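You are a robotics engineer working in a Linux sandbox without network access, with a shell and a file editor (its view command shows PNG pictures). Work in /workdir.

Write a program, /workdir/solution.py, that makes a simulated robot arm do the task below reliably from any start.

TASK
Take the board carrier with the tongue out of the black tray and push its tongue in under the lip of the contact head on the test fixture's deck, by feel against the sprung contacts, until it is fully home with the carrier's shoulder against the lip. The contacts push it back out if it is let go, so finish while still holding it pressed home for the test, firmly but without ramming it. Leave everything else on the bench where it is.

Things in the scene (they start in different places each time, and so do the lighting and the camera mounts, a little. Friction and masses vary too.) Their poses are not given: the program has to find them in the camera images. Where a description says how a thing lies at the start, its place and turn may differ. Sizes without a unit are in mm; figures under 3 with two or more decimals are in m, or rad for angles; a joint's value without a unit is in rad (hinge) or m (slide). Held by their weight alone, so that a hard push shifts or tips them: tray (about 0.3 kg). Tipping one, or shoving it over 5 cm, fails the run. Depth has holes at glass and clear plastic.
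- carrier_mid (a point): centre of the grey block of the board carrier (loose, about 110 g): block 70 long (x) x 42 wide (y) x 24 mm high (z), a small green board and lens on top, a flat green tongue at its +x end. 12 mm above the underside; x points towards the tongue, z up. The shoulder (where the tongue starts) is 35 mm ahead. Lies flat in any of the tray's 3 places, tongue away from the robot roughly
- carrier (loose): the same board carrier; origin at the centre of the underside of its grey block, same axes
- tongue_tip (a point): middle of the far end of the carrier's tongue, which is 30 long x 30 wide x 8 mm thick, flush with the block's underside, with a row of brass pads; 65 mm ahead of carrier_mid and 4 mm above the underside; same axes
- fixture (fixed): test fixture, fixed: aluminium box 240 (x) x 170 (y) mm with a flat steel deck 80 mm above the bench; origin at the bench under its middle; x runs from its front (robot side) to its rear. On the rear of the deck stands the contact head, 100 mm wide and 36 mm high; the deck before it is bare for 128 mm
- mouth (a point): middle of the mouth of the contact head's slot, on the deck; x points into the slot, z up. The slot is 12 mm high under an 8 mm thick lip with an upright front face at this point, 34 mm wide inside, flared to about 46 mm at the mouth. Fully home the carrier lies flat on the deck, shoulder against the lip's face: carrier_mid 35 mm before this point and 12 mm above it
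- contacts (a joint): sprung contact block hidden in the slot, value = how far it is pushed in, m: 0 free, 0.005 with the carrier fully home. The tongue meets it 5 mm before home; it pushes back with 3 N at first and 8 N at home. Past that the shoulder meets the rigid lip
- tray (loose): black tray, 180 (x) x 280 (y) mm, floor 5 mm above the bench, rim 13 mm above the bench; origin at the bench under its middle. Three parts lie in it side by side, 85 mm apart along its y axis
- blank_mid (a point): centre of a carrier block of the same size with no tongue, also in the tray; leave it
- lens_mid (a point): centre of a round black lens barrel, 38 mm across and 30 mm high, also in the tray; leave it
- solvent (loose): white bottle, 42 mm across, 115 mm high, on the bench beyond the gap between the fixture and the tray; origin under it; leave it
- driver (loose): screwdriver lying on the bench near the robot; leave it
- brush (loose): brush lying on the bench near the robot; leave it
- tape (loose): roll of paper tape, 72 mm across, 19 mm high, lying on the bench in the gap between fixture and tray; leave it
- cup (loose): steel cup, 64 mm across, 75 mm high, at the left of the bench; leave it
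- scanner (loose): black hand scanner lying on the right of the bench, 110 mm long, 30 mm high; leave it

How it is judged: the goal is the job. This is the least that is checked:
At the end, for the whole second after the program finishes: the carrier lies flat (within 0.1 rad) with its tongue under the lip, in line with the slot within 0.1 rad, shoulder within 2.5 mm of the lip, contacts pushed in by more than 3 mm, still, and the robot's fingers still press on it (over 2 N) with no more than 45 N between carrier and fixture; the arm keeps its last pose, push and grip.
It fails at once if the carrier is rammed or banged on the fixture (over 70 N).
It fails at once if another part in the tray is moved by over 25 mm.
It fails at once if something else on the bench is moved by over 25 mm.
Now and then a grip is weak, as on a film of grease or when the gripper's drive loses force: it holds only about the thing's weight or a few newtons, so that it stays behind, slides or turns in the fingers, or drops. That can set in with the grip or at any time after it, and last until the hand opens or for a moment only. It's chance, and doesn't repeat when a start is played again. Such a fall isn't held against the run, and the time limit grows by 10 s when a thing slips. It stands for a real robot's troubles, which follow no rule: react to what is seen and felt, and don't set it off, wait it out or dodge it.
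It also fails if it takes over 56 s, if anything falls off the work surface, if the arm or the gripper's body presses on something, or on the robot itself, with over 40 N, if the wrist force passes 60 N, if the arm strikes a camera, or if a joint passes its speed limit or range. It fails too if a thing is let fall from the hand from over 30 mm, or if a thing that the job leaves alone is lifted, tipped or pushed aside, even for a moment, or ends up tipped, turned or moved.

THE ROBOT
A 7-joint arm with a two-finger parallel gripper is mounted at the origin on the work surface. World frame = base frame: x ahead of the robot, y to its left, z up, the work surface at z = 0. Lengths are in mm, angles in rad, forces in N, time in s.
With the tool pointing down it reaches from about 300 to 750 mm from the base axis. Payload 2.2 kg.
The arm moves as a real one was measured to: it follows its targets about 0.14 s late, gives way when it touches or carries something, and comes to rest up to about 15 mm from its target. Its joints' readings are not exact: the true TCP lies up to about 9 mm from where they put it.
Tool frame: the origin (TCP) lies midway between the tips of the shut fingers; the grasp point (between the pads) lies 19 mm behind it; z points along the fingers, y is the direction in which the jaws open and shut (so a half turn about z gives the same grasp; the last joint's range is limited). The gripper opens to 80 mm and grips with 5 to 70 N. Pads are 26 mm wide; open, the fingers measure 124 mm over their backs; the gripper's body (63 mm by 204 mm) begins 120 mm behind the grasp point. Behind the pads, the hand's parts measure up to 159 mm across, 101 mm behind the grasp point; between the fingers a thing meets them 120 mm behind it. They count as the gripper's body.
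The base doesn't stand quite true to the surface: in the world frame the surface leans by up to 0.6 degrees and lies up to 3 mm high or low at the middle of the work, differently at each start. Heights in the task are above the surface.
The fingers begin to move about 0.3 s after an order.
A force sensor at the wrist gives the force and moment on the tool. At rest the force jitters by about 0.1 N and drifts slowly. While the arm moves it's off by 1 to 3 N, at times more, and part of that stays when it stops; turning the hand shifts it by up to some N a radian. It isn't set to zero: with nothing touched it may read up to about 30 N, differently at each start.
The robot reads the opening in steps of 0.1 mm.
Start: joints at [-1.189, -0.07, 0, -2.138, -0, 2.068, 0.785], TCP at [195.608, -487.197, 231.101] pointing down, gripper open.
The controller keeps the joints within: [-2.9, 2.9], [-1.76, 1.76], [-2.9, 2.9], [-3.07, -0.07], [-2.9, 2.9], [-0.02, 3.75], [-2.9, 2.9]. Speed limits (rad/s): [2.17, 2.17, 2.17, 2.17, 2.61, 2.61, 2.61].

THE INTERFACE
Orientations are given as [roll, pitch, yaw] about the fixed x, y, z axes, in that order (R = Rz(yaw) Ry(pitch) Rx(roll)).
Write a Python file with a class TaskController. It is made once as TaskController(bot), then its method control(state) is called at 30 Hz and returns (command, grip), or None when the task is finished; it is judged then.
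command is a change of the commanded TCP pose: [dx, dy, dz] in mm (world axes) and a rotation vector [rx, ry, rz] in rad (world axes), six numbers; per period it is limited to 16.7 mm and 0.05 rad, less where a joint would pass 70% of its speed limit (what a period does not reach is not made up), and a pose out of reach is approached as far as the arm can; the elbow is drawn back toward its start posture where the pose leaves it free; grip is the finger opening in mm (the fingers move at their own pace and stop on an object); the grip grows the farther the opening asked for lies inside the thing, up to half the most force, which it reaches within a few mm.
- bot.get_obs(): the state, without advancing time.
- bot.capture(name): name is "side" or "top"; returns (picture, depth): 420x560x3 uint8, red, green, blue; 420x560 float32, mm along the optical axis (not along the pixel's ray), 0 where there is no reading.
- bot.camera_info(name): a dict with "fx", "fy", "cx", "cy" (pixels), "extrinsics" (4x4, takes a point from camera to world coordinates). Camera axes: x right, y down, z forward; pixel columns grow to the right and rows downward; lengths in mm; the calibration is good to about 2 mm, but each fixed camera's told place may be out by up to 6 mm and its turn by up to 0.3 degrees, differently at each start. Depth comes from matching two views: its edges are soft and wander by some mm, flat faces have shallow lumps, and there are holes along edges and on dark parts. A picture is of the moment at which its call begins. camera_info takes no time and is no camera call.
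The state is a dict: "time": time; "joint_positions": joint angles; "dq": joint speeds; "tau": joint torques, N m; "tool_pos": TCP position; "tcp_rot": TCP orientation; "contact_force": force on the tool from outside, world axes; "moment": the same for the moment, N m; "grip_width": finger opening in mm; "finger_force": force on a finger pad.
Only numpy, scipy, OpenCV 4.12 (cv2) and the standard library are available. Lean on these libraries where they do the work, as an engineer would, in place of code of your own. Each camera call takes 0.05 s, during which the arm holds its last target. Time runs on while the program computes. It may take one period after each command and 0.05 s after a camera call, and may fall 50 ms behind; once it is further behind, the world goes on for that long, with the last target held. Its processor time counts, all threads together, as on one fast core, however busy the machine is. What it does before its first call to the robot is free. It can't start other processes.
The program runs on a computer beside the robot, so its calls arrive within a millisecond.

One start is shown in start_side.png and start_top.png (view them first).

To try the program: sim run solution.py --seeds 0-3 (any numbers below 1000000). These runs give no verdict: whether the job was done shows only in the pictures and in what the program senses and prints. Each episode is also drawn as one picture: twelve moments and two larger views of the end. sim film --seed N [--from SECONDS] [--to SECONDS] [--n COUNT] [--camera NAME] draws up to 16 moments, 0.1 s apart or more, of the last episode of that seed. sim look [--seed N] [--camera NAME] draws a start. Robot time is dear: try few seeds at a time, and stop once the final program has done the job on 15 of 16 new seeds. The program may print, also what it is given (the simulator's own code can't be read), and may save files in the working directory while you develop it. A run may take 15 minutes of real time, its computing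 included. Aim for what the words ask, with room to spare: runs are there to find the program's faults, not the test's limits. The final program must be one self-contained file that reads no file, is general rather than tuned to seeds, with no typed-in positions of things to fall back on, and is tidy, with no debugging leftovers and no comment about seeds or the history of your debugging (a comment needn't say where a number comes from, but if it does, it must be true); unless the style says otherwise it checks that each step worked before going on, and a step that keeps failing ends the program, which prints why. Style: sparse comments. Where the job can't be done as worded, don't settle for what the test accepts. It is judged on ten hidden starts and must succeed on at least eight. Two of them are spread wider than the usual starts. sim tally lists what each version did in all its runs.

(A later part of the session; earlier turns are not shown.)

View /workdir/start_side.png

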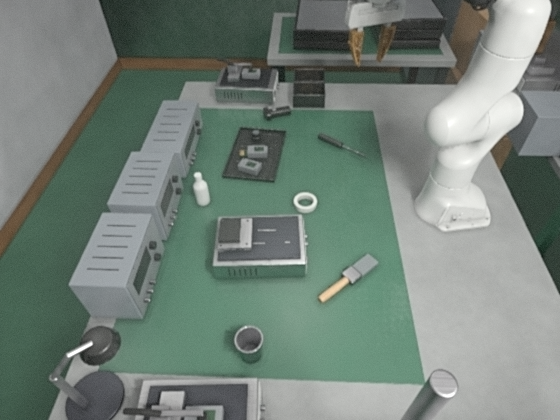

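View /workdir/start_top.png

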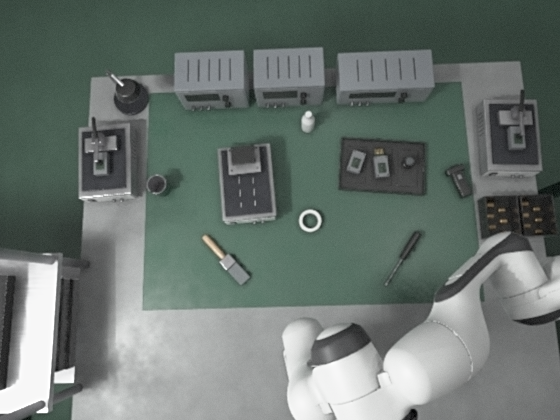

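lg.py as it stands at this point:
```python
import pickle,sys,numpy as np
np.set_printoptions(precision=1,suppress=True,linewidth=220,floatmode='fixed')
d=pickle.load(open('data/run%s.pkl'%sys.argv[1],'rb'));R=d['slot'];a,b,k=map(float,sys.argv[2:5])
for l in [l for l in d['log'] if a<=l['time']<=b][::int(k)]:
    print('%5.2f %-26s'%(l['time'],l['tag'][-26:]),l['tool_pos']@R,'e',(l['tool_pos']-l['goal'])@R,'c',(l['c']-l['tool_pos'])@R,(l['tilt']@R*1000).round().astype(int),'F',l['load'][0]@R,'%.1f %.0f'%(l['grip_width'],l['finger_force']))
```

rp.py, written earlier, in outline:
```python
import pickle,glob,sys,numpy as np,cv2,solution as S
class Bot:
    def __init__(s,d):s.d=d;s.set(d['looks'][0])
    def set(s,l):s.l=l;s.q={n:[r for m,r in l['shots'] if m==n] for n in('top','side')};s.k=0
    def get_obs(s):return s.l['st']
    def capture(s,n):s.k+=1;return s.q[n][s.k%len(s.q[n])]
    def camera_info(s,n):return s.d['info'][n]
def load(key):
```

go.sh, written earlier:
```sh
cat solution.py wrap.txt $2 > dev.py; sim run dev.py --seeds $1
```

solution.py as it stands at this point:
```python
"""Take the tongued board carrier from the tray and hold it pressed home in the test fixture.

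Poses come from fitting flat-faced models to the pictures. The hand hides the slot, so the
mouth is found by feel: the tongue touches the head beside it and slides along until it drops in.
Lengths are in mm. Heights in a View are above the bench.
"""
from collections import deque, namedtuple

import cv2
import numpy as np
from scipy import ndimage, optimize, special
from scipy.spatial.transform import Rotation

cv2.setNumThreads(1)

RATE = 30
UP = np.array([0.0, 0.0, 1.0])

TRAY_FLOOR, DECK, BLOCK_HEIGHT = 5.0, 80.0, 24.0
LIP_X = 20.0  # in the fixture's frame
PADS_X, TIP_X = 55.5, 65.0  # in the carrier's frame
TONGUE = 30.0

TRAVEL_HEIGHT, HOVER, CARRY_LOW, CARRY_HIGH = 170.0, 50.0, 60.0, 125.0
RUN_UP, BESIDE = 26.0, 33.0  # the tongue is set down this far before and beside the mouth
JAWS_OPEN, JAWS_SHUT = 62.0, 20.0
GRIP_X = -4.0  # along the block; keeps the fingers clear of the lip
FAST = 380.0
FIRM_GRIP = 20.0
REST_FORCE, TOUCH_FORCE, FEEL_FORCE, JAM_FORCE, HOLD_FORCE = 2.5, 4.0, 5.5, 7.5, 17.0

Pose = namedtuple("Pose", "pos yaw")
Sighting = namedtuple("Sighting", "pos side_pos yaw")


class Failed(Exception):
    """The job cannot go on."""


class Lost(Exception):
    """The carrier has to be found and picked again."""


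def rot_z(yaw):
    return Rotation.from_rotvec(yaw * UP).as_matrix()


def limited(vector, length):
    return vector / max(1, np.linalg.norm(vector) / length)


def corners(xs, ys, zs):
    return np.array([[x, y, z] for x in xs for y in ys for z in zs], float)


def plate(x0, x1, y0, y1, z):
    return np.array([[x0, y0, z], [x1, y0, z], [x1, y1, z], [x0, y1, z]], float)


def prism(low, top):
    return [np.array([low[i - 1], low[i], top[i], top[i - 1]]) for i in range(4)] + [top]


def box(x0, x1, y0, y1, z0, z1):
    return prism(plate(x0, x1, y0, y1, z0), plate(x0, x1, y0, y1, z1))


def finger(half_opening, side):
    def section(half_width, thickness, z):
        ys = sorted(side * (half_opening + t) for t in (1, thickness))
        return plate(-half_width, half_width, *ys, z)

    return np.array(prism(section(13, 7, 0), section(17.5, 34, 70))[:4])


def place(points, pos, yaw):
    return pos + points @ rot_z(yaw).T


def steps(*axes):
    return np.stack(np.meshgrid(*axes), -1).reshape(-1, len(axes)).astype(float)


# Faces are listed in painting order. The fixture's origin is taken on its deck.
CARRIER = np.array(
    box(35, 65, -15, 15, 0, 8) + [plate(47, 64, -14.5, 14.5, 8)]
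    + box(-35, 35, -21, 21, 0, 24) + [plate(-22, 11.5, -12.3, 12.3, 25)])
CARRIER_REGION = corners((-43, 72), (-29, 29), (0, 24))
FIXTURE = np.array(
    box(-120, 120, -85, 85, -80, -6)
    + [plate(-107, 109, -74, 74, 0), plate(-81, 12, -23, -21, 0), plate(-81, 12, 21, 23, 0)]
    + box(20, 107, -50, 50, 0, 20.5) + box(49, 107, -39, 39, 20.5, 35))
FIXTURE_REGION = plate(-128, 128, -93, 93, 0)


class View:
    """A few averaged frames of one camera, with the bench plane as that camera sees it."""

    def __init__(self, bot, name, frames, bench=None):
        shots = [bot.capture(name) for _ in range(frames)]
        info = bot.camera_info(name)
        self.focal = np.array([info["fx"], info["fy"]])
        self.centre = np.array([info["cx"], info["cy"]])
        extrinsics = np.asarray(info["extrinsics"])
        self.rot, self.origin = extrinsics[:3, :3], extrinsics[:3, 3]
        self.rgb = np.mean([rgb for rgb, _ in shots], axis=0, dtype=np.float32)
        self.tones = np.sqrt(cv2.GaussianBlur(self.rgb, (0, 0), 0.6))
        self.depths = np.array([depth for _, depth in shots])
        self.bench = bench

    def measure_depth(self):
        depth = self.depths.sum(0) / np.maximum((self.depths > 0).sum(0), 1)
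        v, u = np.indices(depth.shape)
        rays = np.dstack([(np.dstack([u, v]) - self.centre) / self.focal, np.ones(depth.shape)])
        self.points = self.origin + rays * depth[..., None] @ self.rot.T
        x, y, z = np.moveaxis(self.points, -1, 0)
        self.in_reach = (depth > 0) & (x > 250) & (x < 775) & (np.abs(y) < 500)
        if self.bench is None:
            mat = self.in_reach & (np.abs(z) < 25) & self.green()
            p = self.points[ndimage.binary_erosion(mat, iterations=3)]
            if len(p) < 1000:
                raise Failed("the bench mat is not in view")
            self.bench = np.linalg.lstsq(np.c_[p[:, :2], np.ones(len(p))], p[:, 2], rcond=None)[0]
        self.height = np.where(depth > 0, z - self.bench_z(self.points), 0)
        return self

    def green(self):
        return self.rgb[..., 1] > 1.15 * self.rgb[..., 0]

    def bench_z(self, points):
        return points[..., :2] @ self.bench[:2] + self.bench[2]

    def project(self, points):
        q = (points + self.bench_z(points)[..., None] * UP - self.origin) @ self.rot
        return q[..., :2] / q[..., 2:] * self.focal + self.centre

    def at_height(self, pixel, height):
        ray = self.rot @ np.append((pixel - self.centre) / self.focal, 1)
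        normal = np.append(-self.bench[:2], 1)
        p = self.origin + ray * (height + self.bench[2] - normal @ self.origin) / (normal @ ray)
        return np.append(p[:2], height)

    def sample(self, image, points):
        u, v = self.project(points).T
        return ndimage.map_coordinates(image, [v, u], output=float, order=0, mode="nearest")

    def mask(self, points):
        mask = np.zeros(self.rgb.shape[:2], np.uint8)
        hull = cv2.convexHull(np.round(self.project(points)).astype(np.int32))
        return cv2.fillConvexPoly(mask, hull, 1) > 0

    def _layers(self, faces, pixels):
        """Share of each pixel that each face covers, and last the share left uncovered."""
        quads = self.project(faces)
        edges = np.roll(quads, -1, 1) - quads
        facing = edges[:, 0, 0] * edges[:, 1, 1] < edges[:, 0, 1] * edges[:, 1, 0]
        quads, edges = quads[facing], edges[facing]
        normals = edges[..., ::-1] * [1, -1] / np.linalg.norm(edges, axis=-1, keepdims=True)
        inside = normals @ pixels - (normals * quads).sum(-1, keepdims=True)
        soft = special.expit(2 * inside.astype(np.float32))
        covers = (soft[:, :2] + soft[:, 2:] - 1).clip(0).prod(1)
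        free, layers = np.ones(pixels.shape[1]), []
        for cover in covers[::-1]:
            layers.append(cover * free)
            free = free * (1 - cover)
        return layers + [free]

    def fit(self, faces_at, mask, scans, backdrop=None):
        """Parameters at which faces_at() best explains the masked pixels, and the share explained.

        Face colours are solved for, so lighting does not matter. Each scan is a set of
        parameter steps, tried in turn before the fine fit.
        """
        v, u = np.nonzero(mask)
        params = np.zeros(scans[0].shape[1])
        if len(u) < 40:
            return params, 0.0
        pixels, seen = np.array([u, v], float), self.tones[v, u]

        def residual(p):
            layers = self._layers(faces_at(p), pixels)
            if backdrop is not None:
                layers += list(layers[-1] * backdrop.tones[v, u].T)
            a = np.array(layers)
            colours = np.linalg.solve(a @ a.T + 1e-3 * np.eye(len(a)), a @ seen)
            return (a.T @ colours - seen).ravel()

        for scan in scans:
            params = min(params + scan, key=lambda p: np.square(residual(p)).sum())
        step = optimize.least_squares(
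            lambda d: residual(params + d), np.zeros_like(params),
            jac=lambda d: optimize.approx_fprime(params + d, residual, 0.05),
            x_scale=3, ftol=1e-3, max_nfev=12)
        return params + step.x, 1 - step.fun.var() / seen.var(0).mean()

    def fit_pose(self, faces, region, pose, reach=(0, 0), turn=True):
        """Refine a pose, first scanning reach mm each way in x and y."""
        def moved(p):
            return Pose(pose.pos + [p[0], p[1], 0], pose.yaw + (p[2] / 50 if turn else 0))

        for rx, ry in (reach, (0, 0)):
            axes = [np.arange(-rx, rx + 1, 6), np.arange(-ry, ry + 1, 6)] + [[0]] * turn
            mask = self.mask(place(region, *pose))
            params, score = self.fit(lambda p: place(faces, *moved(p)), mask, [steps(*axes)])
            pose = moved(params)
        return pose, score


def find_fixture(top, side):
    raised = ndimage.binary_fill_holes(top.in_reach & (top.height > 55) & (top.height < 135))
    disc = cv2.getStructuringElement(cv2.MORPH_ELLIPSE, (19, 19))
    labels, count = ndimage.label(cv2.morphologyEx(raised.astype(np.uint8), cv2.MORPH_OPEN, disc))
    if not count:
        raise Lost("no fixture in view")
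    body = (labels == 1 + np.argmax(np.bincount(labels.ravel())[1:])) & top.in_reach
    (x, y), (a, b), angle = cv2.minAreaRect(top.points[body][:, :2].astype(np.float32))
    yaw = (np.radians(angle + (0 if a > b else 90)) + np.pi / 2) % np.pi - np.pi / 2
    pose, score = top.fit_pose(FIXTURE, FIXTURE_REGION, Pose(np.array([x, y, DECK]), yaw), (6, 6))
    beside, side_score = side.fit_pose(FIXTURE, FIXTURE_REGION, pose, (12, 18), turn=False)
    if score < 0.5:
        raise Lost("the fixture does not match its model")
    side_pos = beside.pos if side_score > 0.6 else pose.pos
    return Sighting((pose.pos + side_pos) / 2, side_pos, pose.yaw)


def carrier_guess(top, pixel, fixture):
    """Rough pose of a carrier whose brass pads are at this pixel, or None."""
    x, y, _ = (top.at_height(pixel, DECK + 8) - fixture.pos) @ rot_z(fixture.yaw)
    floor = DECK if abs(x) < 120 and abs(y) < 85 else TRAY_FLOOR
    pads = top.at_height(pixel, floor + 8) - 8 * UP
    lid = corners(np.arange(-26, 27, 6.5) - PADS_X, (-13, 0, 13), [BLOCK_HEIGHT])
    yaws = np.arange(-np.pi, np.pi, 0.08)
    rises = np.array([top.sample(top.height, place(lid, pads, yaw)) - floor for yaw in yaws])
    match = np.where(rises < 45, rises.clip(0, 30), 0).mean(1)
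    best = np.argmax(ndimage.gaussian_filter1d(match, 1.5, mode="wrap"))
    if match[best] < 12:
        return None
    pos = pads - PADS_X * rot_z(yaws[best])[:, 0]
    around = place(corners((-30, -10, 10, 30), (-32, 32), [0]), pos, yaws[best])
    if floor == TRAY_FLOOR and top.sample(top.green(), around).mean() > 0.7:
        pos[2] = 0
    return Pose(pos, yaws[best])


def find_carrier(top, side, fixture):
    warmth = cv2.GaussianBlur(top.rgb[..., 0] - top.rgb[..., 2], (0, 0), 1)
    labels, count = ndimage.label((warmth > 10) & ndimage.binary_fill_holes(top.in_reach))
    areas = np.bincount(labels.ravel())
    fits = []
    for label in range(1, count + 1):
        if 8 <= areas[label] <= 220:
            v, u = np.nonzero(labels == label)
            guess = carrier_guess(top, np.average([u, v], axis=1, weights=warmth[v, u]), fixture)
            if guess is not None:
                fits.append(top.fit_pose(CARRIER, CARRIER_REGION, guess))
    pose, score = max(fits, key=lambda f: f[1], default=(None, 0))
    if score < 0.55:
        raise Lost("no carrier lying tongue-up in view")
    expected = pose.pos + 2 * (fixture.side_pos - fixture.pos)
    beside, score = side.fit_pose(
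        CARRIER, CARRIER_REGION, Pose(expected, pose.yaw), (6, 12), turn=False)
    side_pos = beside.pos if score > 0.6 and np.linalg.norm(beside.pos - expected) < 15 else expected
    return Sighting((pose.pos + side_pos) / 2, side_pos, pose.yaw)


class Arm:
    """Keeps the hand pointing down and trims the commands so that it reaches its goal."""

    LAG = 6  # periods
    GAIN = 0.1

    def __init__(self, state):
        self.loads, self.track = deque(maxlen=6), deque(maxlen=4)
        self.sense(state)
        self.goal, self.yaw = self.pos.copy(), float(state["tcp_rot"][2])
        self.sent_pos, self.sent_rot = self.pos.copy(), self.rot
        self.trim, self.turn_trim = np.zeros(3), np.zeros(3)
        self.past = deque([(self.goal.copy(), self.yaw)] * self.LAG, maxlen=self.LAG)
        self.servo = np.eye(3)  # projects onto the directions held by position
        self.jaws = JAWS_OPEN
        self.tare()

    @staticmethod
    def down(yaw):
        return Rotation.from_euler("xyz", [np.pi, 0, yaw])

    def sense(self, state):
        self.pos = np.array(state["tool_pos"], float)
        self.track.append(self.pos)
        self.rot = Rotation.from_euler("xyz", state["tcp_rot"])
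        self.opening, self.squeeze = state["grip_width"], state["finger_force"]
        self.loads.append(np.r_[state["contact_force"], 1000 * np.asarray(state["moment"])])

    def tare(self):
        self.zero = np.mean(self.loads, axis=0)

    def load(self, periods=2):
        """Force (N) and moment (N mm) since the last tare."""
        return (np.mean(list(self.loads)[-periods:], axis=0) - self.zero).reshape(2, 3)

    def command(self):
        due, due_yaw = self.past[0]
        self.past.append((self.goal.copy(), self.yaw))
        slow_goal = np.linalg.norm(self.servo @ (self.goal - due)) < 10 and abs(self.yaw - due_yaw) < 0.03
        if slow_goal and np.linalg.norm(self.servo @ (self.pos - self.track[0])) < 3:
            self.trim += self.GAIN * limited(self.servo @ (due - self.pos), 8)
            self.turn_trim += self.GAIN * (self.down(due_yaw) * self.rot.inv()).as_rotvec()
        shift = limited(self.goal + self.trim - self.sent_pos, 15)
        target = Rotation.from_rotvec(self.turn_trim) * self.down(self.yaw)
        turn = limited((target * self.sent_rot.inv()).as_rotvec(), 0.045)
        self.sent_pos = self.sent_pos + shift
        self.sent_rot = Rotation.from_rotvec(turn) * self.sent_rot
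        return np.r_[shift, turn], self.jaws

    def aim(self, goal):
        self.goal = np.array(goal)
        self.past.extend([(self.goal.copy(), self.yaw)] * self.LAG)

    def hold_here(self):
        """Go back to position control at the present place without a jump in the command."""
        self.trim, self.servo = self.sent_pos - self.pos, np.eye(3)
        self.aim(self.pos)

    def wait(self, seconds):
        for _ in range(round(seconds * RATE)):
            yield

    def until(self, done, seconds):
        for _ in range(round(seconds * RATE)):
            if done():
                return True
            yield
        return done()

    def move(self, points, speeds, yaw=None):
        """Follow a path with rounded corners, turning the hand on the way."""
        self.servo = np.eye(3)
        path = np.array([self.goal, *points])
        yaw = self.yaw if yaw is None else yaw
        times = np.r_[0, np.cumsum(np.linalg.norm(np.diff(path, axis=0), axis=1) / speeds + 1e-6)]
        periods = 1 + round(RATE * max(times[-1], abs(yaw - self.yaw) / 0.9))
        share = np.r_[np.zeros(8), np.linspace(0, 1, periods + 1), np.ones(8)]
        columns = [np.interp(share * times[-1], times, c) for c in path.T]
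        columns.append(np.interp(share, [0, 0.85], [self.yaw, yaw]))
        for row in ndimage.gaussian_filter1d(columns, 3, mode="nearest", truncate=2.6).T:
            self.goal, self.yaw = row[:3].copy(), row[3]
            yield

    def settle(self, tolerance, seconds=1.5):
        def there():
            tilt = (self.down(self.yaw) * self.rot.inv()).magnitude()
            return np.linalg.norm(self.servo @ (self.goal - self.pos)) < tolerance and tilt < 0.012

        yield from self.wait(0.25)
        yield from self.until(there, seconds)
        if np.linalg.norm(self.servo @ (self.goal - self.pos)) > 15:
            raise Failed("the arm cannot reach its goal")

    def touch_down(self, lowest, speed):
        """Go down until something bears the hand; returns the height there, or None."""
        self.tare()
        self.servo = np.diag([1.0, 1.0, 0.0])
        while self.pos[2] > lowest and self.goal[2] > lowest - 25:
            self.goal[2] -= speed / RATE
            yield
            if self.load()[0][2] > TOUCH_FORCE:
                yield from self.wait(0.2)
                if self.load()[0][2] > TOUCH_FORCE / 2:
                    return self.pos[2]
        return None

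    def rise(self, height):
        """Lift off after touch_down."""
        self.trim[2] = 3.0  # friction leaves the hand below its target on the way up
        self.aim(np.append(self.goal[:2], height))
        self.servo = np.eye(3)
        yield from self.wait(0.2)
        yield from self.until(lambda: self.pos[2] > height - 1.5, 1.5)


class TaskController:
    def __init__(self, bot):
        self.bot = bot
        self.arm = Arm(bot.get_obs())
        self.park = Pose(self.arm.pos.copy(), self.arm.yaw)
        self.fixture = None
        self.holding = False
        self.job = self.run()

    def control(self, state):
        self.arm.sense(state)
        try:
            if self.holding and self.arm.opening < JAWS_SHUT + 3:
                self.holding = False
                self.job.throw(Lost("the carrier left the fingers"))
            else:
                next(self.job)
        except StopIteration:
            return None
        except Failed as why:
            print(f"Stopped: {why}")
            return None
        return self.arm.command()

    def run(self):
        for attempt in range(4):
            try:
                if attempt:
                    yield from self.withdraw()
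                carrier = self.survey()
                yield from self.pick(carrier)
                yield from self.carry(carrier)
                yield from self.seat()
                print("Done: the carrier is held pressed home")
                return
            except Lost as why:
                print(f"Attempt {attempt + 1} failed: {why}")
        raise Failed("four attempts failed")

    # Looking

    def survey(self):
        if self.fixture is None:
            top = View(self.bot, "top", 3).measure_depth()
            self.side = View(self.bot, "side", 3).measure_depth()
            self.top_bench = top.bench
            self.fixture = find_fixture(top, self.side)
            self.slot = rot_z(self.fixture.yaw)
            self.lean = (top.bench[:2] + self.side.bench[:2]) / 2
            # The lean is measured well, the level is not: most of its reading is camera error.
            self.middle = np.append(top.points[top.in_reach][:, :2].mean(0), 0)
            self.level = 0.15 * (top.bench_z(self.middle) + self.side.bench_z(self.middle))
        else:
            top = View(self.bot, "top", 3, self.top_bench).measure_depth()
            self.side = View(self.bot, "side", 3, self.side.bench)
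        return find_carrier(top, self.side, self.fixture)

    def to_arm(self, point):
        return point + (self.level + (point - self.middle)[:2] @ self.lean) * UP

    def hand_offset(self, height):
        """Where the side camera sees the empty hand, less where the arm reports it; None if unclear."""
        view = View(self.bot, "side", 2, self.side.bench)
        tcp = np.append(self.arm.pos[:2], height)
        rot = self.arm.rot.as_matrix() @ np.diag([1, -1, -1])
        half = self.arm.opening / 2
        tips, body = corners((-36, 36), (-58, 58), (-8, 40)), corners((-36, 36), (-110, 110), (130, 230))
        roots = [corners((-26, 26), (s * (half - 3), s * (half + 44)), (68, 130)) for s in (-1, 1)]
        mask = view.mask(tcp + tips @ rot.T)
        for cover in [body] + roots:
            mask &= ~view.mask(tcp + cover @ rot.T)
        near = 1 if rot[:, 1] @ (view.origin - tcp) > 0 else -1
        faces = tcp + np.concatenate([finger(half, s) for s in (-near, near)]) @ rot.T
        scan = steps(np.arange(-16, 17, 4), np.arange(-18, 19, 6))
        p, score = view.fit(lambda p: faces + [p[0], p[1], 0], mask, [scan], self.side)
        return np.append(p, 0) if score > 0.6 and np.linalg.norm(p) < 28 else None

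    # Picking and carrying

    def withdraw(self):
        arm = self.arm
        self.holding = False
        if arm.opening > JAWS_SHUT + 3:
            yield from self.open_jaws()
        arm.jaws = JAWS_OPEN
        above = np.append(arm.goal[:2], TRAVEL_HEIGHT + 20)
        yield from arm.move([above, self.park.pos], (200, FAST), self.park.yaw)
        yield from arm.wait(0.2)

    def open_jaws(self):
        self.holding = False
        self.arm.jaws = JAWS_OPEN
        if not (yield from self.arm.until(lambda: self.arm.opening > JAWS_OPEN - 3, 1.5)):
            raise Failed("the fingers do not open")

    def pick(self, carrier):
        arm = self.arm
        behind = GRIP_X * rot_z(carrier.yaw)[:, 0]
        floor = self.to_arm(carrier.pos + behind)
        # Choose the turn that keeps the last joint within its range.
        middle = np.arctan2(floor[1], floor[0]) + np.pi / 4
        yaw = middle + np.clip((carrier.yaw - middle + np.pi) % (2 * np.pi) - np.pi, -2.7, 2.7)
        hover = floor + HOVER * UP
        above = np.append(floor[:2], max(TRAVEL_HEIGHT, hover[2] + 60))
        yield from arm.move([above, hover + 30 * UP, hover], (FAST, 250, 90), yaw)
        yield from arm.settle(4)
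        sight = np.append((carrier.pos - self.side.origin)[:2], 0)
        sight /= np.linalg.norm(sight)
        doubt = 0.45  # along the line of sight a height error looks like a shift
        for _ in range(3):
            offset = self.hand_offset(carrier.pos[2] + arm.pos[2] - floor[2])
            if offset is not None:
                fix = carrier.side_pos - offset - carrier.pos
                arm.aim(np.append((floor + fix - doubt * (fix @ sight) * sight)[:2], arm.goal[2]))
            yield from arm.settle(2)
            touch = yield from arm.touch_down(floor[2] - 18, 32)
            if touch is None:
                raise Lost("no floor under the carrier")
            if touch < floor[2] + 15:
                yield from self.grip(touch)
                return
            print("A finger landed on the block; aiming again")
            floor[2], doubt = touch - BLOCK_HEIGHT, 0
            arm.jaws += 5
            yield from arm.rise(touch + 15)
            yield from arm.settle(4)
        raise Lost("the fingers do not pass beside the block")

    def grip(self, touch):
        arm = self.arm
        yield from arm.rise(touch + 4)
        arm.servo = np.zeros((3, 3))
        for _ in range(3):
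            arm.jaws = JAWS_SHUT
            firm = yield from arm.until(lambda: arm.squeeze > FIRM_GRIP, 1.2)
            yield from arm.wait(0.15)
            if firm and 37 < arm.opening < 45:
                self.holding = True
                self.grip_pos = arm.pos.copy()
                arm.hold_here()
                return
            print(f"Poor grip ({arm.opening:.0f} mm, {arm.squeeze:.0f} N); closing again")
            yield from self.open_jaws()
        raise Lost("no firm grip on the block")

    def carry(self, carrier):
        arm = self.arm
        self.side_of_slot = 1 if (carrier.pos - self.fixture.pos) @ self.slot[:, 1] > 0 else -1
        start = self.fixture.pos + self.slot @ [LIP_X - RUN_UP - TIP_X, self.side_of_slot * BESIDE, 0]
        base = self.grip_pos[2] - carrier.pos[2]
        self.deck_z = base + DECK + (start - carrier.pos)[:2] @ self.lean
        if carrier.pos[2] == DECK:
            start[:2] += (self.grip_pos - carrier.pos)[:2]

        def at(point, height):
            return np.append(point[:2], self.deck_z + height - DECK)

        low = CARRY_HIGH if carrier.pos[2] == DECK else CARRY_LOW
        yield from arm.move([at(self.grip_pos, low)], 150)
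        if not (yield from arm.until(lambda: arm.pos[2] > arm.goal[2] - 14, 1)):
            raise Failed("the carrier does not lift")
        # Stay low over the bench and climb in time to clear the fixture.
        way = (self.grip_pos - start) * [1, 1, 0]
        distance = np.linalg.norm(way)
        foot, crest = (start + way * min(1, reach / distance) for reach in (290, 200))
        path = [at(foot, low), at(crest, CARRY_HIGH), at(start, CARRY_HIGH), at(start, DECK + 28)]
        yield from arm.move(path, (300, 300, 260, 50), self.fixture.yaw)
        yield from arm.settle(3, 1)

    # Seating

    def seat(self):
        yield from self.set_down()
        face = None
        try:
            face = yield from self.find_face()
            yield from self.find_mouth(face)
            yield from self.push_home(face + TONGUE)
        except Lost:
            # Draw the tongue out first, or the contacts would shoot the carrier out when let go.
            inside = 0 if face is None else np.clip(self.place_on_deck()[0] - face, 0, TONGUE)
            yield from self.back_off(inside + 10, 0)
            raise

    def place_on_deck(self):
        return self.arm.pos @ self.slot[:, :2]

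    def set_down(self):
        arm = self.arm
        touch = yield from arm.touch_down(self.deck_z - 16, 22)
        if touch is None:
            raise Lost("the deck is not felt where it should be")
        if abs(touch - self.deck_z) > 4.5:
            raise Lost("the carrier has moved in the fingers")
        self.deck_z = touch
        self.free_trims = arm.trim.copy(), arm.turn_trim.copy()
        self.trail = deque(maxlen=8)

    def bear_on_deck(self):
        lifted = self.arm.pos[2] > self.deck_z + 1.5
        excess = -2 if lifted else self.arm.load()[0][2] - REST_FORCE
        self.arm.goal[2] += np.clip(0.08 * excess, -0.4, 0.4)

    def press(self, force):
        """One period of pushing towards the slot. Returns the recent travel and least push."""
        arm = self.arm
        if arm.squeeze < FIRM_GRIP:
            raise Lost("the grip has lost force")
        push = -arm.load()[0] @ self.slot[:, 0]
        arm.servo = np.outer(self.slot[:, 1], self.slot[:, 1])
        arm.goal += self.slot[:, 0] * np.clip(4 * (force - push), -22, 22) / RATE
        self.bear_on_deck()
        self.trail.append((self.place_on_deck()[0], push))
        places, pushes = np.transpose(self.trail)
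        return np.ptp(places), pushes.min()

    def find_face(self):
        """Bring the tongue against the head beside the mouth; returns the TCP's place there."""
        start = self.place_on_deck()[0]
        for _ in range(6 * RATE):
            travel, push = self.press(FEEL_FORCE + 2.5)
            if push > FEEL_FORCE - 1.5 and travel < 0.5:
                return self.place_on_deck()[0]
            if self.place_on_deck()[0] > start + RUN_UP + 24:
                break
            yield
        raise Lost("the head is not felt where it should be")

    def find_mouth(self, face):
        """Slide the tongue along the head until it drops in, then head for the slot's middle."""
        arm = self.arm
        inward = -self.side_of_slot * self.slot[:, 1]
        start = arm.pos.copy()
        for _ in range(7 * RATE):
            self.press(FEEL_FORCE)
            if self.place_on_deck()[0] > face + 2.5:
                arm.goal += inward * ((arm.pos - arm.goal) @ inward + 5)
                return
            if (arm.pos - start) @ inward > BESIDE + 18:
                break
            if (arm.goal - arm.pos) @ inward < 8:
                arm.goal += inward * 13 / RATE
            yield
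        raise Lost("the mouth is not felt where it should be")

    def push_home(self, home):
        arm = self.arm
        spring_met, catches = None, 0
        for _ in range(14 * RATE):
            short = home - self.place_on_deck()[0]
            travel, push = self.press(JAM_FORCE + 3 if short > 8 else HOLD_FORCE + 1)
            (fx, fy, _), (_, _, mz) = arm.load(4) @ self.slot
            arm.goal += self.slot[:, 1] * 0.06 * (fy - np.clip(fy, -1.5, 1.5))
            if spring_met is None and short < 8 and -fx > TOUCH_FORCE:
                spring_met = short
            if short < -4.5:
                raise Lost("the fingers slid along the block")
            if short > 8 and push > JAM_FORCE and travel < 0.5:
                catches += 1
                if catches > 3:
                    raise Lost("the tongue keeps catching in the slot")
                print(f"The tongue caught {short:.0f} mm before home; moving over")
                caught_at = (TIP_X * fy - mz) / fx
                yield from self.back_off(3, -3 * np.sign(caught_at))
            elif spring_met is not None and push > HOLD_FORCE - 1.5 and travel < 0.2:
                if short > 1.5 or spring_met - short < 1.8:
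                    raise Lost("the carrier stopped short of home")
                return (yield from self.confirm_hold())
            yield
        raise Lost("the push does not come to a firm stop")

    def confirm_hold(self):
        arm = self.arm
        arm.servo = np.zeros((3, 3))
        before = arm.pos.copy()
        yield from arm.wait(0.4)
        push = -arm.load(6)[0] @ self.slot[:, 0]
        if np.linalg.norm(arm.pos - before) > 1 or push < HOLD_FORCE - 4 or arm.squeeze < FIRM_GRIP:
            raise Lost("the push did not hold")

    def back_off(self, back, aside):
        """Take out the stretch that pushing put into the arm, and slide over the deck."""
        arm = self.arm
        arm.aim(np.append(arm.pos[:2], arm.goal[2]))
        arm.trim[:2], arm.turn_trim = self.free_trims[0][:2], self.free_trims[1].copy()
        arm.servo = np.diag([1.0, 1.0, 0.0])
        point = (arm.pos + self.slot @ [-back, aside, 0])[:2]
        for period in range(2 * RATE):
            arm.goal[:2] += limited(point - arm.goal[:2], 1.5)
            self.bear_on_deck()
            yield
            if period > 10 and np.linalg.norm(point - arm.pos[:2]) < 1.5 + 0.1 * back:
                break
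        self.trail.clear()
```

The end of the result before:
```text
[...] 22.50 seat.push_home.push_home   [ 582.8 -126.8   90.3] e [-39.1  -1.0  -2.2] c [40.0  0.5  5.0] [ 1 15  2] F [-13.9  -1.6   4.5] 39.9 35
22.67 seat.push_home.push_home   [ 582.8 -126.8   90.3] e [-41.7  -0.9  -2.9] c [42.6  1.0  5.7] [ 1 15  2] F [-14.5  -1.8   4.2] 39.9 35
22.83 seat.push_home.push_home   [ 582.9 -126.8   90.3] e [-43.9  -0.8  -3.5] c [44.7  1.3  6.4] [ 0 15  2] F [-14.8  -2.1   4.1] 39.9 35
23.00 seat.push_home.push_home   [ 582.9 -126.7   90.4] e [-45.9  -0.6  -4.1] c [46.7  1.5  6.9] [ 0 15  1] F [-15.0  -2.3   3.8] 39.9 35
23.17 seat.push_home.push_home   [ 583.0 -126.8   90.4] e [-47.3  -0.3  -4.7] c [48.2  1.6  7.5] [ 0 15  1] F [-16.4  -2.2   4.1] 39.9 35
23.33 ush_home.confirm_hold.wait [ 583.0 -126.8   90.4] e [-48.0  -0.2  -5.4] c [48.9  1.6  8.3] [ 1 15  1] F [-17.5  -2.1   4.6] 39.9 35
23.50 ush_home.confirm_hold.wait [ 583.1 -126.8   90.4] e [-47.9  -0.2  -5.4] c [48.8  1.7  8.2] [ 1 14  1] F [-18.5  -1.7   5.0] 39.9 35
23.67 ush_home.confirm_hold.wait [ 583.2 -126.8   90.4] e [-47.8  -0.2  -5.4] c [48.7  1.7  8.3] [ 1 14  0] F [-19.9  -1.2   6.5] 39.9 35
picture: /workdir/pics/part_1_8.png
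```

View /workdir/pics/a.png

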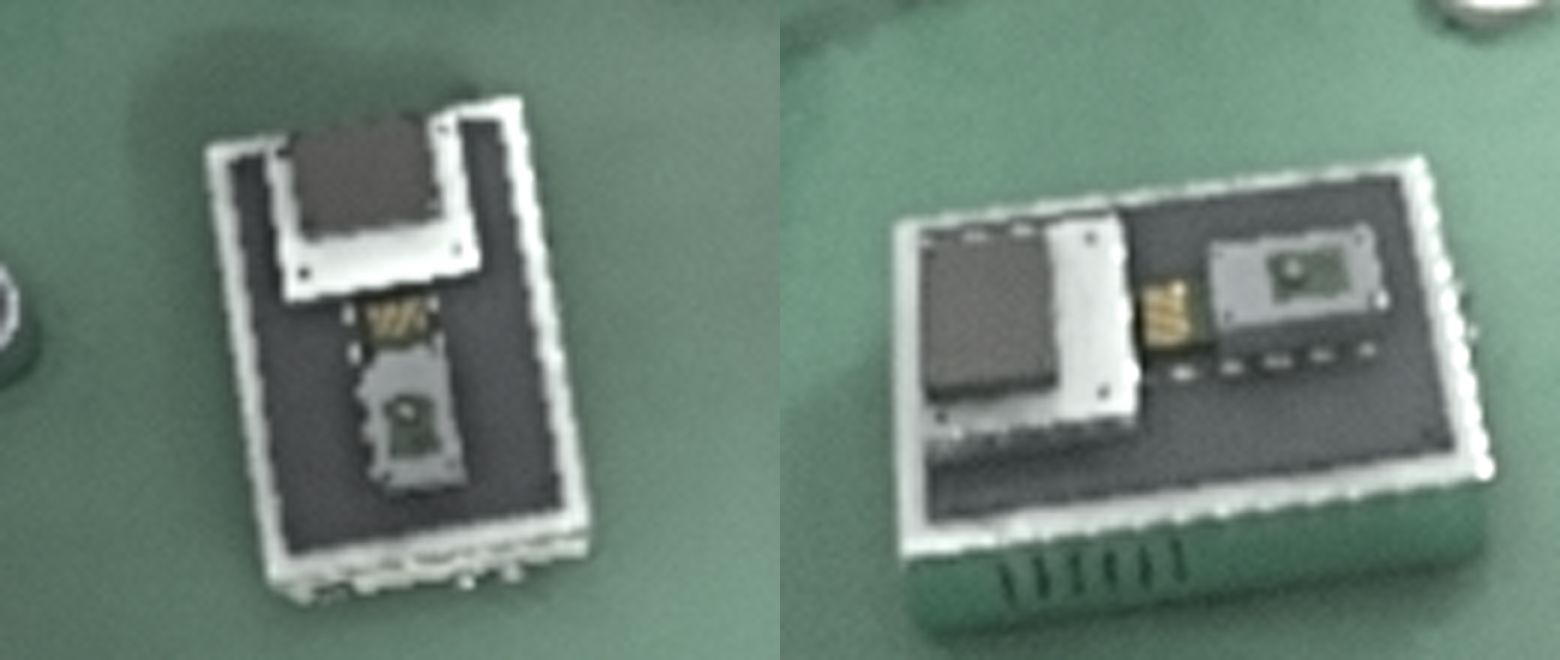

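```bash
cd /workdir; python3 lg.py 21784 7 13 4 | cut -c1-60,100-200; python3 - <<'E'
import pickle,glob,numpy as np
for f in sorted(glob.glob('/workdir/data/run*.pkl')):
    L=pickle.load(open(f,'rb'))['log']
    print(f[-9:],[ (t,round(float(np.min([l['grip_width'] for l in L if t in l['tag']] or [0])),1)) for t in('carry','set_down','face','push')])
E
sim film --seed 8 --from 8 --to 15 --n 8
```

```text
 7.02 pick.grip.rise.until       [ 487.0 -424.5    8.6] e [ 0] F [ 0.2 -0.1 -0.1] 62.0 0
 7.15 pick.grip.rise.until       [ 487.1 -424.5    8.6] e [ 5  0] F [ 0.1 -0.1  0.0] 62.0 0
 7.28 pick.grip.rise.until       [ 486.9 -424.2    8.6] e [ 3  0] F [ 0.2 -0.2 -0.4] 62.0 0
 7.42 pick.grip.until            [ 486.5 -423.8    8.9] e [ 2  0] F [-0.3 -0.3  0.0] 62.0 0
 7.55 pick.grip.until            [ 486.2 -423.6    9.5] e [ 1  0] F [-0.0 -0.3  0.4] 62.0 0
 7.68 pick.grip.until            [ 486.0 -423.5    9.8] e [ 0] F [-0.0 -0.1  0.4] 62.0 0
 7.82 pick.grip.until            [ 486.0 -423.5    9.8] e [ 0] F [-0.0 -0.1  0.5] 52.7 0
 7.95 pick.grip.wait             [ 485.7 -423.7    9.8] e [ 0] F [-0.1 -0.2  0.7] 40.0 35
 8.08 carry.move                 [ 485.7 -423.8    9.8] e [0F [-0.0 -0.3  0.5] 40.0 35
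 8.22 carry.move                 [ 485.7 -423.7    9.8] e [-0] F [-0.1 -0.2  0.4] 40.0 35
 8.35 carry.move                 [ 485.7 -423.7    9.9] e [-0] F [ 0.1 -0.2 -0.6] 40.0 35
 8.48 carry.move                 [ 485.3 -423.3   11.3] e [  2 0] F [-0.2  0.2 -1.8] 40.0 35
 8.62 carry.move                 [ 485.4 -423.5   19.4] e [  4 0] F [ 0.1 -0.0 -0.9] 40.0 35
 8.75 carry.move                 [ 486.1 -424.4   35.6] e [  5 0] F [-0.1  0.8 -1.1] 40.0 35
 8.88 carry.move                 [ 486.6 -424.9   53.5] e [  4 0] F [ 1.1 -0.2 -0.5] 40.0 35
 9.02 carry.move                 [ 486.7 -424.8   64.6] e [ 0] F [ 0.3 -0.4 -0.1] 40.0 35
 9.15 carry.move                 [ 486.7 -424.7   67.0] e [ 2 -1] F [ 0.2 -0.3 -1.2] 40.0 35
 9.28 carry.move                 [ 486.6 -424.4   66.9] e [ 2 -6] F [-0.1 -0.1 -1.1] 39.3 35
 9.42 carry.move                 [ 487.4 -421.2   65.7] e [  2   4 -21] F [-0.2 -1.2 -1.2] 39.3 35
 9.55 carry.move                 [ 489.9 -406.2   61.9] e [  7  10 -30] F [-1.3 -1.3 -1.0] 39.3 35
 9.68 carry.move                 [ 496.4 -374.7   58.9] e [ 12  10 -22] F [-0.5 -1.5 -0.7] 39.3 35
 9.82 carry.move                 [ 503.2 -332.4   58.9] e [ 17   9 -18] F [ 1.3 -0.8 -0.9] 39.3 35
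 9.95 carry.move                 [ 507.3 -288.4   60.4] e [  [ 20   9 -16] F [ 1.8  0.3 -0.1] 39.3 35
10.08 carry.move                 [ 509.0 -246.6   61.8] e [ 22   9 -16] F [ 0.9  0.2 -0.7] 39.3 35
10.22 carry.move                 [ 509.8 -206.7   63.2] e [ 23  10 -17] F [ 1.1  0.2 -1.6] 39.3 35
10.35 carry.move                 [ 511.4 -169.5   68.8] e [ 22  11 -16] F [ 1.9  0.7 -2.4] 39.3 35
10.48 carry.move                 [ 514.7 -136.7   83.3] e [ 16   7 -14] F [ 0.9  0.3 -2.9] 39.3 35
10.62 carry.move                 [ 517.1 -105.4  105.0] e [ 13   6 -14] F [ 2.3  0.7 -0.2] 39.3 35
10.75 carry.move                 [519.1 -73.4 124.2] e [  7.  1 -15] F [ 2.4 -0.1 -0.1] 39.3 35
10.88 carry.move                 [520.2 -39.6 132.5] e [  6. -3 -15] F [ 1.6  0.8 -0.8] 39.3 35
11.02 carry.move                 [520.0  -4.8 132.3] e [  4. -2 -15] F [ 2.9  0.8 -1.4] 39.3 35
11.15 carry.move                 [518.8  29.4 132.1] e [  0.  0 -16] F [ 2.7  1.4 -1.2] 39.3 35
11.28 carry.move                 [516.0  62.8 132.3] e [ -4.  0 -14] F [3.5 1.5 0.3] 39.3 35
11.42 carry.move                 [513.2  93.5 133.1] e [ -7.2 -1] F [ 2.9  2.0 -1.0] 39.3 35
11.55 carry.move                 [511.7 114.4 132.2] e [-9.43] F [ 2.8  2.2 -0.6] 39.3 35
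11.68 carry.move                 [511.4 121.9 127.7] e [-9.88] F [ 2.6  1.5 -0.6] 39.3 35
11.82 carry.move                 [512.3 120.8 121.6] e [-8.84] F [ 2.6  0.5 -0.9] 39.3 35
11.95 carry.move                 [513.0 118.7 117.2] e [-8.2F [ 3.1  0.4 -1.3] 39.3 35
12.08 carry.settle.wait          [513.3 118.2 115.8] e [-7.89] F [ 2.7  0.7 -1.4] 39.3 35
12.22 carry.settle.wait          [514.9 118.3 116.1] e [-6.21] F [ 2.7  1.1 -0.9] 39.3 35
12.35 carry.settle.until         [517.2 118.7 115.8] e [-4.0F [ 2.8  1.2 -0.2] 39.3 35
12.48 t_down.set_down.touch_down [519.2 119.0 114.4] e [-2.0F [ 0.2  0.1 -0.0] 39.3 35
12.62 t_down.set_down.touch_down [520.7 118.9 112.4] e [-0.4F [-0.1  0.1 -0.3] 39.3 35
12.75 t_down.set_down.touch_down [521.7 118.5 109.7] e [0.5  0.1 -0.1 -0.4] 39.3 35
12.88 t_down.set_down.touch_down [522.1 118.2 106.8] e [1.0  0.0 -0.1 -0.5] 39.3 35
17088.pkl [('carry', 40.0), ('set_down', 39.9), ('face', 0.0), ('push', 39.8)]
18210.pkl [('carry', 40.1), ('set_down', 40.1), ('face', 40.1), ('push', 39.9)]
18969.pkl [('carry', 39.9), ('set_down', 39.9), ('face', 0.0), ('push', 39.9)]
19048.pkl [('carry', 40.0), ('set_down', 39.8), ('face', 0.0), ('push', 39.8)]
19080.pkl [('carry', 39.9), ('set_down', 39.9), ('face', 0.0), ('push', 39.9)]
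19090.pkl [('carry', 39.9), ('set_down', 39.9), ('face', 39.9), ('push', 39.9)]
19106.pkl [('carry', 39.9), ('set_down', 39.9), ('face', 0.0), ('push', 39.9)]
19291.pkl [('carry', 39.9), ('set_down', 39.9), ('face', 0.0), ('push', 39.9)]
19859.pkl [('carry', 39.9), ('set_down', 39.9), ('face', 0.0), ('push', 39.9)]
20103.pkl [('carry', 39.9), ('set_down', 39.9), ('face', 0.0), ('push', 39.9)]
21784.pkl [('carry', 39.3), ('set_down', 39.3), ('face', 39.3), ('push', 39.3)]
22363.pkl [('carry', 39.9), ('set_down', 39.9), ('face', 39.9), ('push', 39.9)]
22763.pkl [('carry', 39.9), ('set_down', 39.9), ('face', 0.0), ('push', 39.9)]
22830.pkl [('carry', 40.0), ('set_down', 40.0), ('face', 0.0), ('push', 39.9)]
picture: /workdir/pics/part_2_8.png
```

```bash
cd /workdir; python3 - <<'E'
s=open('solution.py').read()
def rep(a,b):
    global s
    assert s.count(a)==1,a
    s=s.replace(a,b)
def cut(a,b,new=''):
    global s
    i=s.index(a);j=s.index(b,i) if b else len(s)
    s=s[:i]+new+s[j:]
rep("reach=(0, 0), turn=True):","reach=(0, 0), turn=True, backdrop=None):")
rep("mask, [steps(*axes)])","mask, steps(*axes), backdrop)")
rep("def fit(self, faces_at, mask, scans, backdrop=None):","def fit(self, faces_at, mask, starts, backdrop=None):")
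rep("""        Face colours are solved for, so lighting does not matter. Each scan is a set of
        parameter steps, tried in turn before the fine fit.
""","""        Face colours are solved for, so lighting matters little. The fine fit begins at the best
        of starts. backdrop is an earlier view of what lies behind the faces.
""")
rep("""        params = np.zeros(scans[0].shape[1])
        if len(u) < 40:
            return params, 0.0
""","""        if len(u) < 40:
            return starts[0], 0.0
""")
rep("""        for scan in scans:
            params = min(params + scan, key=lambda p: np.square(residual(p)).sum())
""","""        params = min(starts, key=lambda p: np.square(residual(p)).sum())
""")
rep("mask, [scan], self.side)","mask, starts, self.side)")
rep("        scan = steps(","        starts = steps(")
rep("""    x, y, _ = (top.at_height(pixel, DECK + 8) - fixture.pos) @ rot_z(fixture.yaw)
    floor = DECK if abs(x) < 120 and abs(y) < 85 else TRAY_FLOOR
""","""    def over(points, x0, x1, half_width):
        x, y, _ = np.moveaxis((points - fixture.pos) @ rot_z(fixture.yaw), -1, 0)
        return (x0 < x) & (x < x1) & (np.abs(y) < half_width)

    floor = DECK if over(top.at_height(pixel, DECK + 8), -120, 120, 85) else TRAY_FLOOR
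""")
rep("""    rises = np.array([top.sample(top.height, place(lid, pads, yaw)) - floor for yaw in yaws])
    match = np.where(rises < 45, rises.clip(0, 30), 0).mean(1)
""","""    lids = np.array([place(lid, pads, yaw) for yaw in yaws])
    rises = top.sample(top.height, lids) - floor
    match = np.where((rises < 45) & ~over(lids, LIP_X - 4, 120, 56), rises.clip(0, 30), 0).mean(1)
""")
rep("u, v = self.project(points).T\n","u, v = np.moveaxis(self.project(points), -1, 0)\n")
rep("def find_carrier(top, side, fixture):\n","def find_carrier(top, side, fixture, first_views):\n    def backdrops(pose):\n        return first_views if pose.pos[2] == DECK else (None, None)\n\n")
rep("fits.append(top.fit_pose(CARRIER, CARRIER_REGION, guess))","fits.append(top.fit_pose(CARRIER, CARRIER_REGION, guess, backdrop=backdrops(guess)[0]))")
rep("(6, 12), turn=False)","(6, 12), False, backdrops(pose)[1])")
rep("            self.top_bench = top.bench\n","            self.first_views = top, self.side\n")
rep("3, self.top_bench)","3, self.first_views[0].bench)")
rep("find_carrier(top, self.side, self.fixture)","find_carrier(top, self.side, self.fixture, self.first_views)")
rep("""        self.jaws = JAWS_OPEN
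        self.tare()""","""        self.trimming = True
        self.jaws = JAWS_OPEN
        self.tare()""")
rep("        if slow_goal and np","        if self.trimming and slow_goal and np")
rep("""        arm.servo = np.zeros((3, 3))
        before = arm.pos.copy()
        yield from arm.wait(0.4)
""","""        arm.trimming = False
        before = arm.pos.copy()
        yield from arm.wait(0.4)
""")
rep("""        arm.servo = np.diag([1.0, 1.0, 0.0])
        point =""","""        arm.servo, arm.trimming = np.diag([1.0, 1.0, 0.0]), True
        point =""")
rep("""        above = np.append(arm.goal[:2], TRAVEL_HEIGHT + 20)
        yield from arm.move([above, self.park.pos], (200, FAST), self.park.yaw)
        yield from arm.wait(0.2)
""","""        if np.linalg.norm(arm.goal - self.park.pos) > 1:
            yield from arm.move([np.append(arm.goal[:2], TRAVEL_HEIGHT)], 250)
            yield from arm.move([self.park.pos], FAST, self.park.yaw)
""")
rep("self.grip_pos = arm.pos.copy()","self.grip_pos, self.grip_opening = arm.pos.copy(), arm.opening")
cut("    def set_down(self):","    def bear_on_deck",'''    def feel_deck(self):
        touch = yield from self.arm.touch_down(self.deck_z - 25, 22)
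        if touch is None:
            raise Lost("the deck is not felt where it should be")
        return touch

    def grip_changed(self, tolerance):
        """The pads sink in further or less far when the block moves between them."""
        return self.arm.squeeze < FIRM_GRIP or abs(self.arm.opening - self.grip_opening) > tolerance

    def set_down(self):
        arm = self.arm
        for _ in range(3):
            touch = yield from self.feel_deck()
            if touch > self.deck_z + 18:
                raise Lost("the carrier hangs from the fingers")
            if abs(touch - self.deck_z) < 4.5 and not self.grip_changed(0.35):
                self.deck_z = touch
                self.free_trims = arm.trim.copy(), arm.turn_trim.copy()
                self.trail = deque(maxlen=8)
                return
            print("The carrier has moved in the fingers; gripping again on the deck")
            yield from self.open_jaws()
            yield from arm.rise(touch + 2)
            yield from self.grip((yield from self.feel_deck()))
            self.deck_z = self.grip_pos[2]
        raise Lost("the carrier keeps moving in the fingers")

''')
rep("""        if arm.squeeze < FIRM_GRIP:
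            raise Lost("the grip has lost force")
        push =""","""        if self.grip_changed(1.2):
            raise Lost("the grip gave way")
        push =""")
rep("""            self.press(FEEL_FORCE)
            if self.place_on_deck()[0] > face + 2.5:
                arm.goal += inward * ((arm.pos - arm.goal) @ inward + 5)
                return
            if (arm.pos - start) @ inward > BESIDE + 18:
                break
            if (arm.goal - arm.pos) @ inward < 8:
                arm.goal += inward * 13 / RATE
            yield
""","""            snagged = -arm.load()[0] @ inward > SNAG_FORCE
            self.press(0 if snagged else FEEL_FORCE)
            lead = (arm.goal - arm.pos) @ inward
            if self.place_on_deck()[0] > face + 2.5:
                arm.goal += inward * (4.5 - lead)
                return
            if (arm.pos - start) @ inward > BESIDE + 20:
                break
            arm.goal += inward * min(13 / RATE, (2 if snagged else 7) - lead)
            yield
""")
rep("REST_FORCE, TOUCH_FORCE, FEEL_FORCE, JAM_FORCE, HOLD_FORCE = 2.5, 4.0, 5.5, 7.5, 17.0","REST_FORCE, TOUCH_FORCE, FEEL_FORCE, HOLD_FORCE = 2.5, 4.0, 5.5, 17.0\nSNAG_FORCE, JAM_FORCE = 6.0, 7.5")
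rep("or push < HOLD_FORCE - 4 or arm.squeeze < FIRM_GRIP:","or push < HOLD_FORCE - 4 or self.grip_changed(1.2):")
open('solution.py','w').write(s)
s=open('wrap.txt').read()
cut("    def set_down","    def control",'''    def feel_deck(s):
        t=yield from super().feel_deck();print('  t=%.1f sag %.1f dw %.1f'%(s.st['time'],t-s.deck_z,s.arm.opening-s.grip_opening));return t
''')
open('wrap.txt','w').write(s)
E
cat > t2.py <<'E'
from rp import *
d,b,c=load('21784');l=[l for l in d['looks'] if l['kind']=='survey'][1];b.set(l)
of=S.View.fit
def fit(*a,**k):
    r=of(*a,**k);print(r);return r
S.View.fit=fit;print(c.survey(),c.fixture)
E
OPENBLAS_NUM_THREADS=1 python3 t2.py
cat > inj.txt <<'E'

_T2=TaskController
class TaskController(_T2):
    """fault injection: mode chosen from the camera mount"""
    def control(s,st):
        if not hasattr(s,'mode'):
            s.mode=MODES[int(s.bot.camera_info('top')['extrinsics'][0,3]*100)];s.t0=None;s.over=False;print('  inject',s.mode)
        tag,delay,kind=s.mode;t=st['time']
        if s.t0 is None and tag in s.tag():s.t0=t+delay
        on=s.t0 is not None and t>s.t0 and not s.over
        if on and s.arm.jaws>50:s.over=True;on=False
        if on and kind=='drop' and t>s.t0+.35:s.over=True;on=False
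        if s.t0 is not None and s.t0<t<s.t0+1.0 and kind=='drop' or on and kind!='drop':
            st=dict(st,finger_force=35.,grip_width=s.grip_opening if st['grip_width']>36 else st['grip_width'])
        r=super().control(st)
        if r is not None and on:return r[0],(50 if kind=='drop' else kind)
        return r
MODES={19859:('carry',2.0,'drop'),19291:('carry',.5,'drop'),18969:('find_face',.3,41.85),19080:('push_home',1.0,41.8),19048:('carry',3.4,'drop'),19106:('find_mouth',1.0,41.8)}
E
sh go.sh 0-5 inj.txt | grep -v "^seed.*drawn"; ls -t pics | head -3
```

```text
(array([-1.3,  0.3, -0.9]), np.float64(0.9240283134054129))
(array([-0.,  0., -0.]), np.float64(0.9110834232818334))
(array([ 0. , -1.9]), np.float64(0.926388887894401))
(array([0., 0.]), np.float64(0.9261166291295809))
Sighting(pos=array([502.1, 250.5,  80. ]), side_pos=array([500.2, 249.6,  80. ]), yaw=np.float64(0.20054643575680048)) Sighting(pos=array([550.5, 265.4,  80. ]), side_pos=array([548.6, 265.5,  80. ]), yaw=np.float64(0.19936149026309954))
seed 0: ran (35.55 s, 0.88 s of it while the program computed)
  peaks (forces smoothed over 0.04 s; joint_speed as a share of its limit): {'wrist_N': 16.68, 'joint_speed': 0.33}
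  printed:
      inject ('carry', 2.0, 'drop')
      t=0.0 fixture [574.1 212.1  80. ] -0.35 carrier [ 558.  -267.4    5. ] 0.08
      t=3.6 hand [-3.5  4.1  0. ] 0.75
    Attempt 1 failed: the carrier left the fingers
      t=14.0 fixture [574.1 212.1  80. ] -0.35 carrier [529.  46.   0.] -0.22
      t=17.8 hand [-3.1 10.   0. ] 0.83
      t=26.6 sag -0.2 dw 0.0
      t=28.6 face after [25.3  0.1] side -1
      t=30.6 mouth after [ 4.1 23.5]
      t=34.1 end: past home 0.5, lateral from entry 7.0
    Done: the carrier is held pressed home
      END 19859 t=34.1 F [-16.1   3.    3.4] tilt [ 3.1 11.4  0.2] w 39.895 sq 35
seed 1: ran (39.6 s, 0.83 s of it while the program computed)
  peaks (forces smoothed over 0.04 s; joint_speed as a share of its limit): {'wrist_N': 16.56, 'joint_speed': 0.51}
  printed:
      inject ('carry', 0.5, 'drop')
      t=0.0 fixture [ 548.8 -231.9   80. ] 0.31 carrier [464.7 348.7   5. ] -0.26
      t=5.0 hand [-7.7 -2.   0. ] 0.93
    Attempt 1 failed: the carrier left the fingers
      t=14.9 fixture [ 548.8 -231.9   80. ] 0.31 carrier [464.8 331.1   5. ] 0.15
      t=19.2 hand [-3.9 11.5  0. ] 0.77
      t=29.8 sag 2.1 dw 0.0
      t=31.4 face after [17.9  2.9] side 1
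      t=34.5 mouth after [  3.1 -39.1]
      t=38.1 end: past home -0.2, lateral from entry 5.3
    Done: the carrier is held pressed home
      END 19291 t=38.1 F [-16.5  -2.3   3.5] tilt [ 0.1 11.5 -2.2] w 39.895 sq 35
seed 2: ran (45.08 s, 0.71 s of it while the program computed)
  peaks (forces smoothed over 0.04 s; joint_speed as a share of its limit): {'wrist_N': 16.85, 'joint_speed': 0.35}
  printed:
      inject ('find_face', 0.3, 41.85)
      t=0.0 fixture [554.9 218.   80. ] -0.29 carrier [ 560.2 -233.6    5. ] -0.19
      t=3.5 hand [ 8.  12.7  0. ] 0.83
      t=13.6 sag 0.4 dw 0.0
    Attempt 1 failed: the head is not felt where it should be
      t=22.1 fixture [554.9 218.   80. ] -0.29 carrier [495.  209.7  80. ] -0.28
      t=26.2 hand [4.3 6.9 0. ] 0.87
      t=35.9 sag -0.1 dw -0.1
      t=38.0 face after [29.1  0.8] side -1
      t=40.1 mouth after [ 3.2 22.4]
      t=43.7 end: past home 0.8, lateral from entry 5.4
    Done: the carrier is held pressed home
      END 18969 t=43.7 F [-16.7   1.9   3.8] tilt [ 0.6 12.1  2.4] w 39.895 sq 35
seed 3: ran (46.1 s, 0.9 s of it while the program computed)
  peaks (forces smoothed over 0.04 s; joint_speed as a share of its limit): {'wrist_N': 16.63, 'joint_speed': 0.4}
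  printed:
      inject ('push_home', 1.0, 41.8)
      t=0.0 fixture [ 533.5 -235.2   80. ] 0.06 carrier [488.5 202.8   5. ] -0.37
      t=4.2 hand [-0.6  5.3  0. ] 0.75
      t=15.0 sag -0.4 dw 0.0
      t=16.8 face after [20.7  0.5] side 1
      t=19.4 mouth after [  4.  -32.2]
      t=21.1 end: past home 5.0, lateral from entry 4.6
    Attempt 1 failed: the fingers slid along the block
      t=25.7 fixture [ 533.5 -235.2   80. ] 0.06 carrier [ 477.5 -236.2   80. ] 0.06
      t=28.5 hand [ 1.4 -1.   0. ] 0.94
      t=36.6 sag -0.2 dw 0.0
      t=38.4 face after [28.5 -0.3] side 1
      t=41.0 mouth after [  2.7 -32.6]
      t=44.5 end: past home -0.3, lateral from entry 5.9
    Done: the carrier is held pressed home
      END 19080 t=44.5 F [-16.5  -3.3   3.5] tilt [ 4.  11.2 -3.1] w 39.996 sq 35
seed 4: ran (35.92 s, 0.65 s of it while the program computed)
  peaks (forces smoothed over 0.04 s; joint_speed as a share of its limit): {'wrist_N': 17.29, 'joint_speed': 0.37}
  printed:
      inject ('carry', 3.4, 'drop')
      t=0.0 fixture [592.  230.8  80. ] -0.3 carrier [ 540.4 -267.5    5. ] -0.3
      t=3.5 hand [4.2 2.  0. ] 0.91
    Attempt 1 failed: the carrier left the fingers
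      t=15.3 fixture [592.  230.8  80. ] -0.3 carrier [511.7 223.7  80. ] -0.52
      t=19.0 hand [-4.4  2.7  0. ] 0.92
      t=26.9 sag -0.0 dw 0.0
      t=29.1 face after [28.5  0.5] side -1
      t=31.1 mouth after [ 4.  22.9]
      t=34.6 end: past home 0.8, lateral from entry 4.5
    Done: the carrier is held pressed home
      END 19048 t=34.6 F [-17.1   1.1   3.8] tilt [-0.7 13.2  2.3] w 39.895 sq 35
seed 5: ran (44.64 s, 0.57 s of it while the program computed)
  peaks (forces smoothed over 0.04 s; joint_speed as a share of its limit): {'wrist_N': 17.79, 'joint_speed': 0.45}
  printed:
      inject ('find_mouth', 1.0, 41.8)
      t=0.0 fixture [ 531.9 -237.6   80. ] -0.15 carrier [570.9 285.    5. ] -0.25
      t=5.0 hand [-4.9  6.4  0. ] 0.98
      t=14.7 sag 0.6 dw 0.0
      t=16.6 face after [24.3 -0.1] side 1
      t=18.3 mouth after [  2.5 -13.3]
      t=20.0 end: past home 5.3, lateral from entry 5.7
    Attempt 1 failed: the fingers slid along the block
      t=24.4 fixture [ 531.9 -237.6   80. ] -0.15 carrier [ 453.5 -206.1   80. ] -0.15
      t=27.1 hand [-1.1  3.5  0. ] 0.89
      t=35.3 sag -0.1 dw 0.0
      t=37.3 face after [24.6  0.8] side 1
      t=39.8 mouth after [  3.2 -30.9]
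      t=43.3 end: past home 0.2, lateral from entry 5.3
    Done: the carrier is held pressed home
      END 19106 t=43.3 F [-17.4  -2.2   4. ] tilt [ 5.6 13.3 -0.1] w 39.895 sq 35
6 run
film_37_5.png
film_37_4.png
film_37_3.png
```

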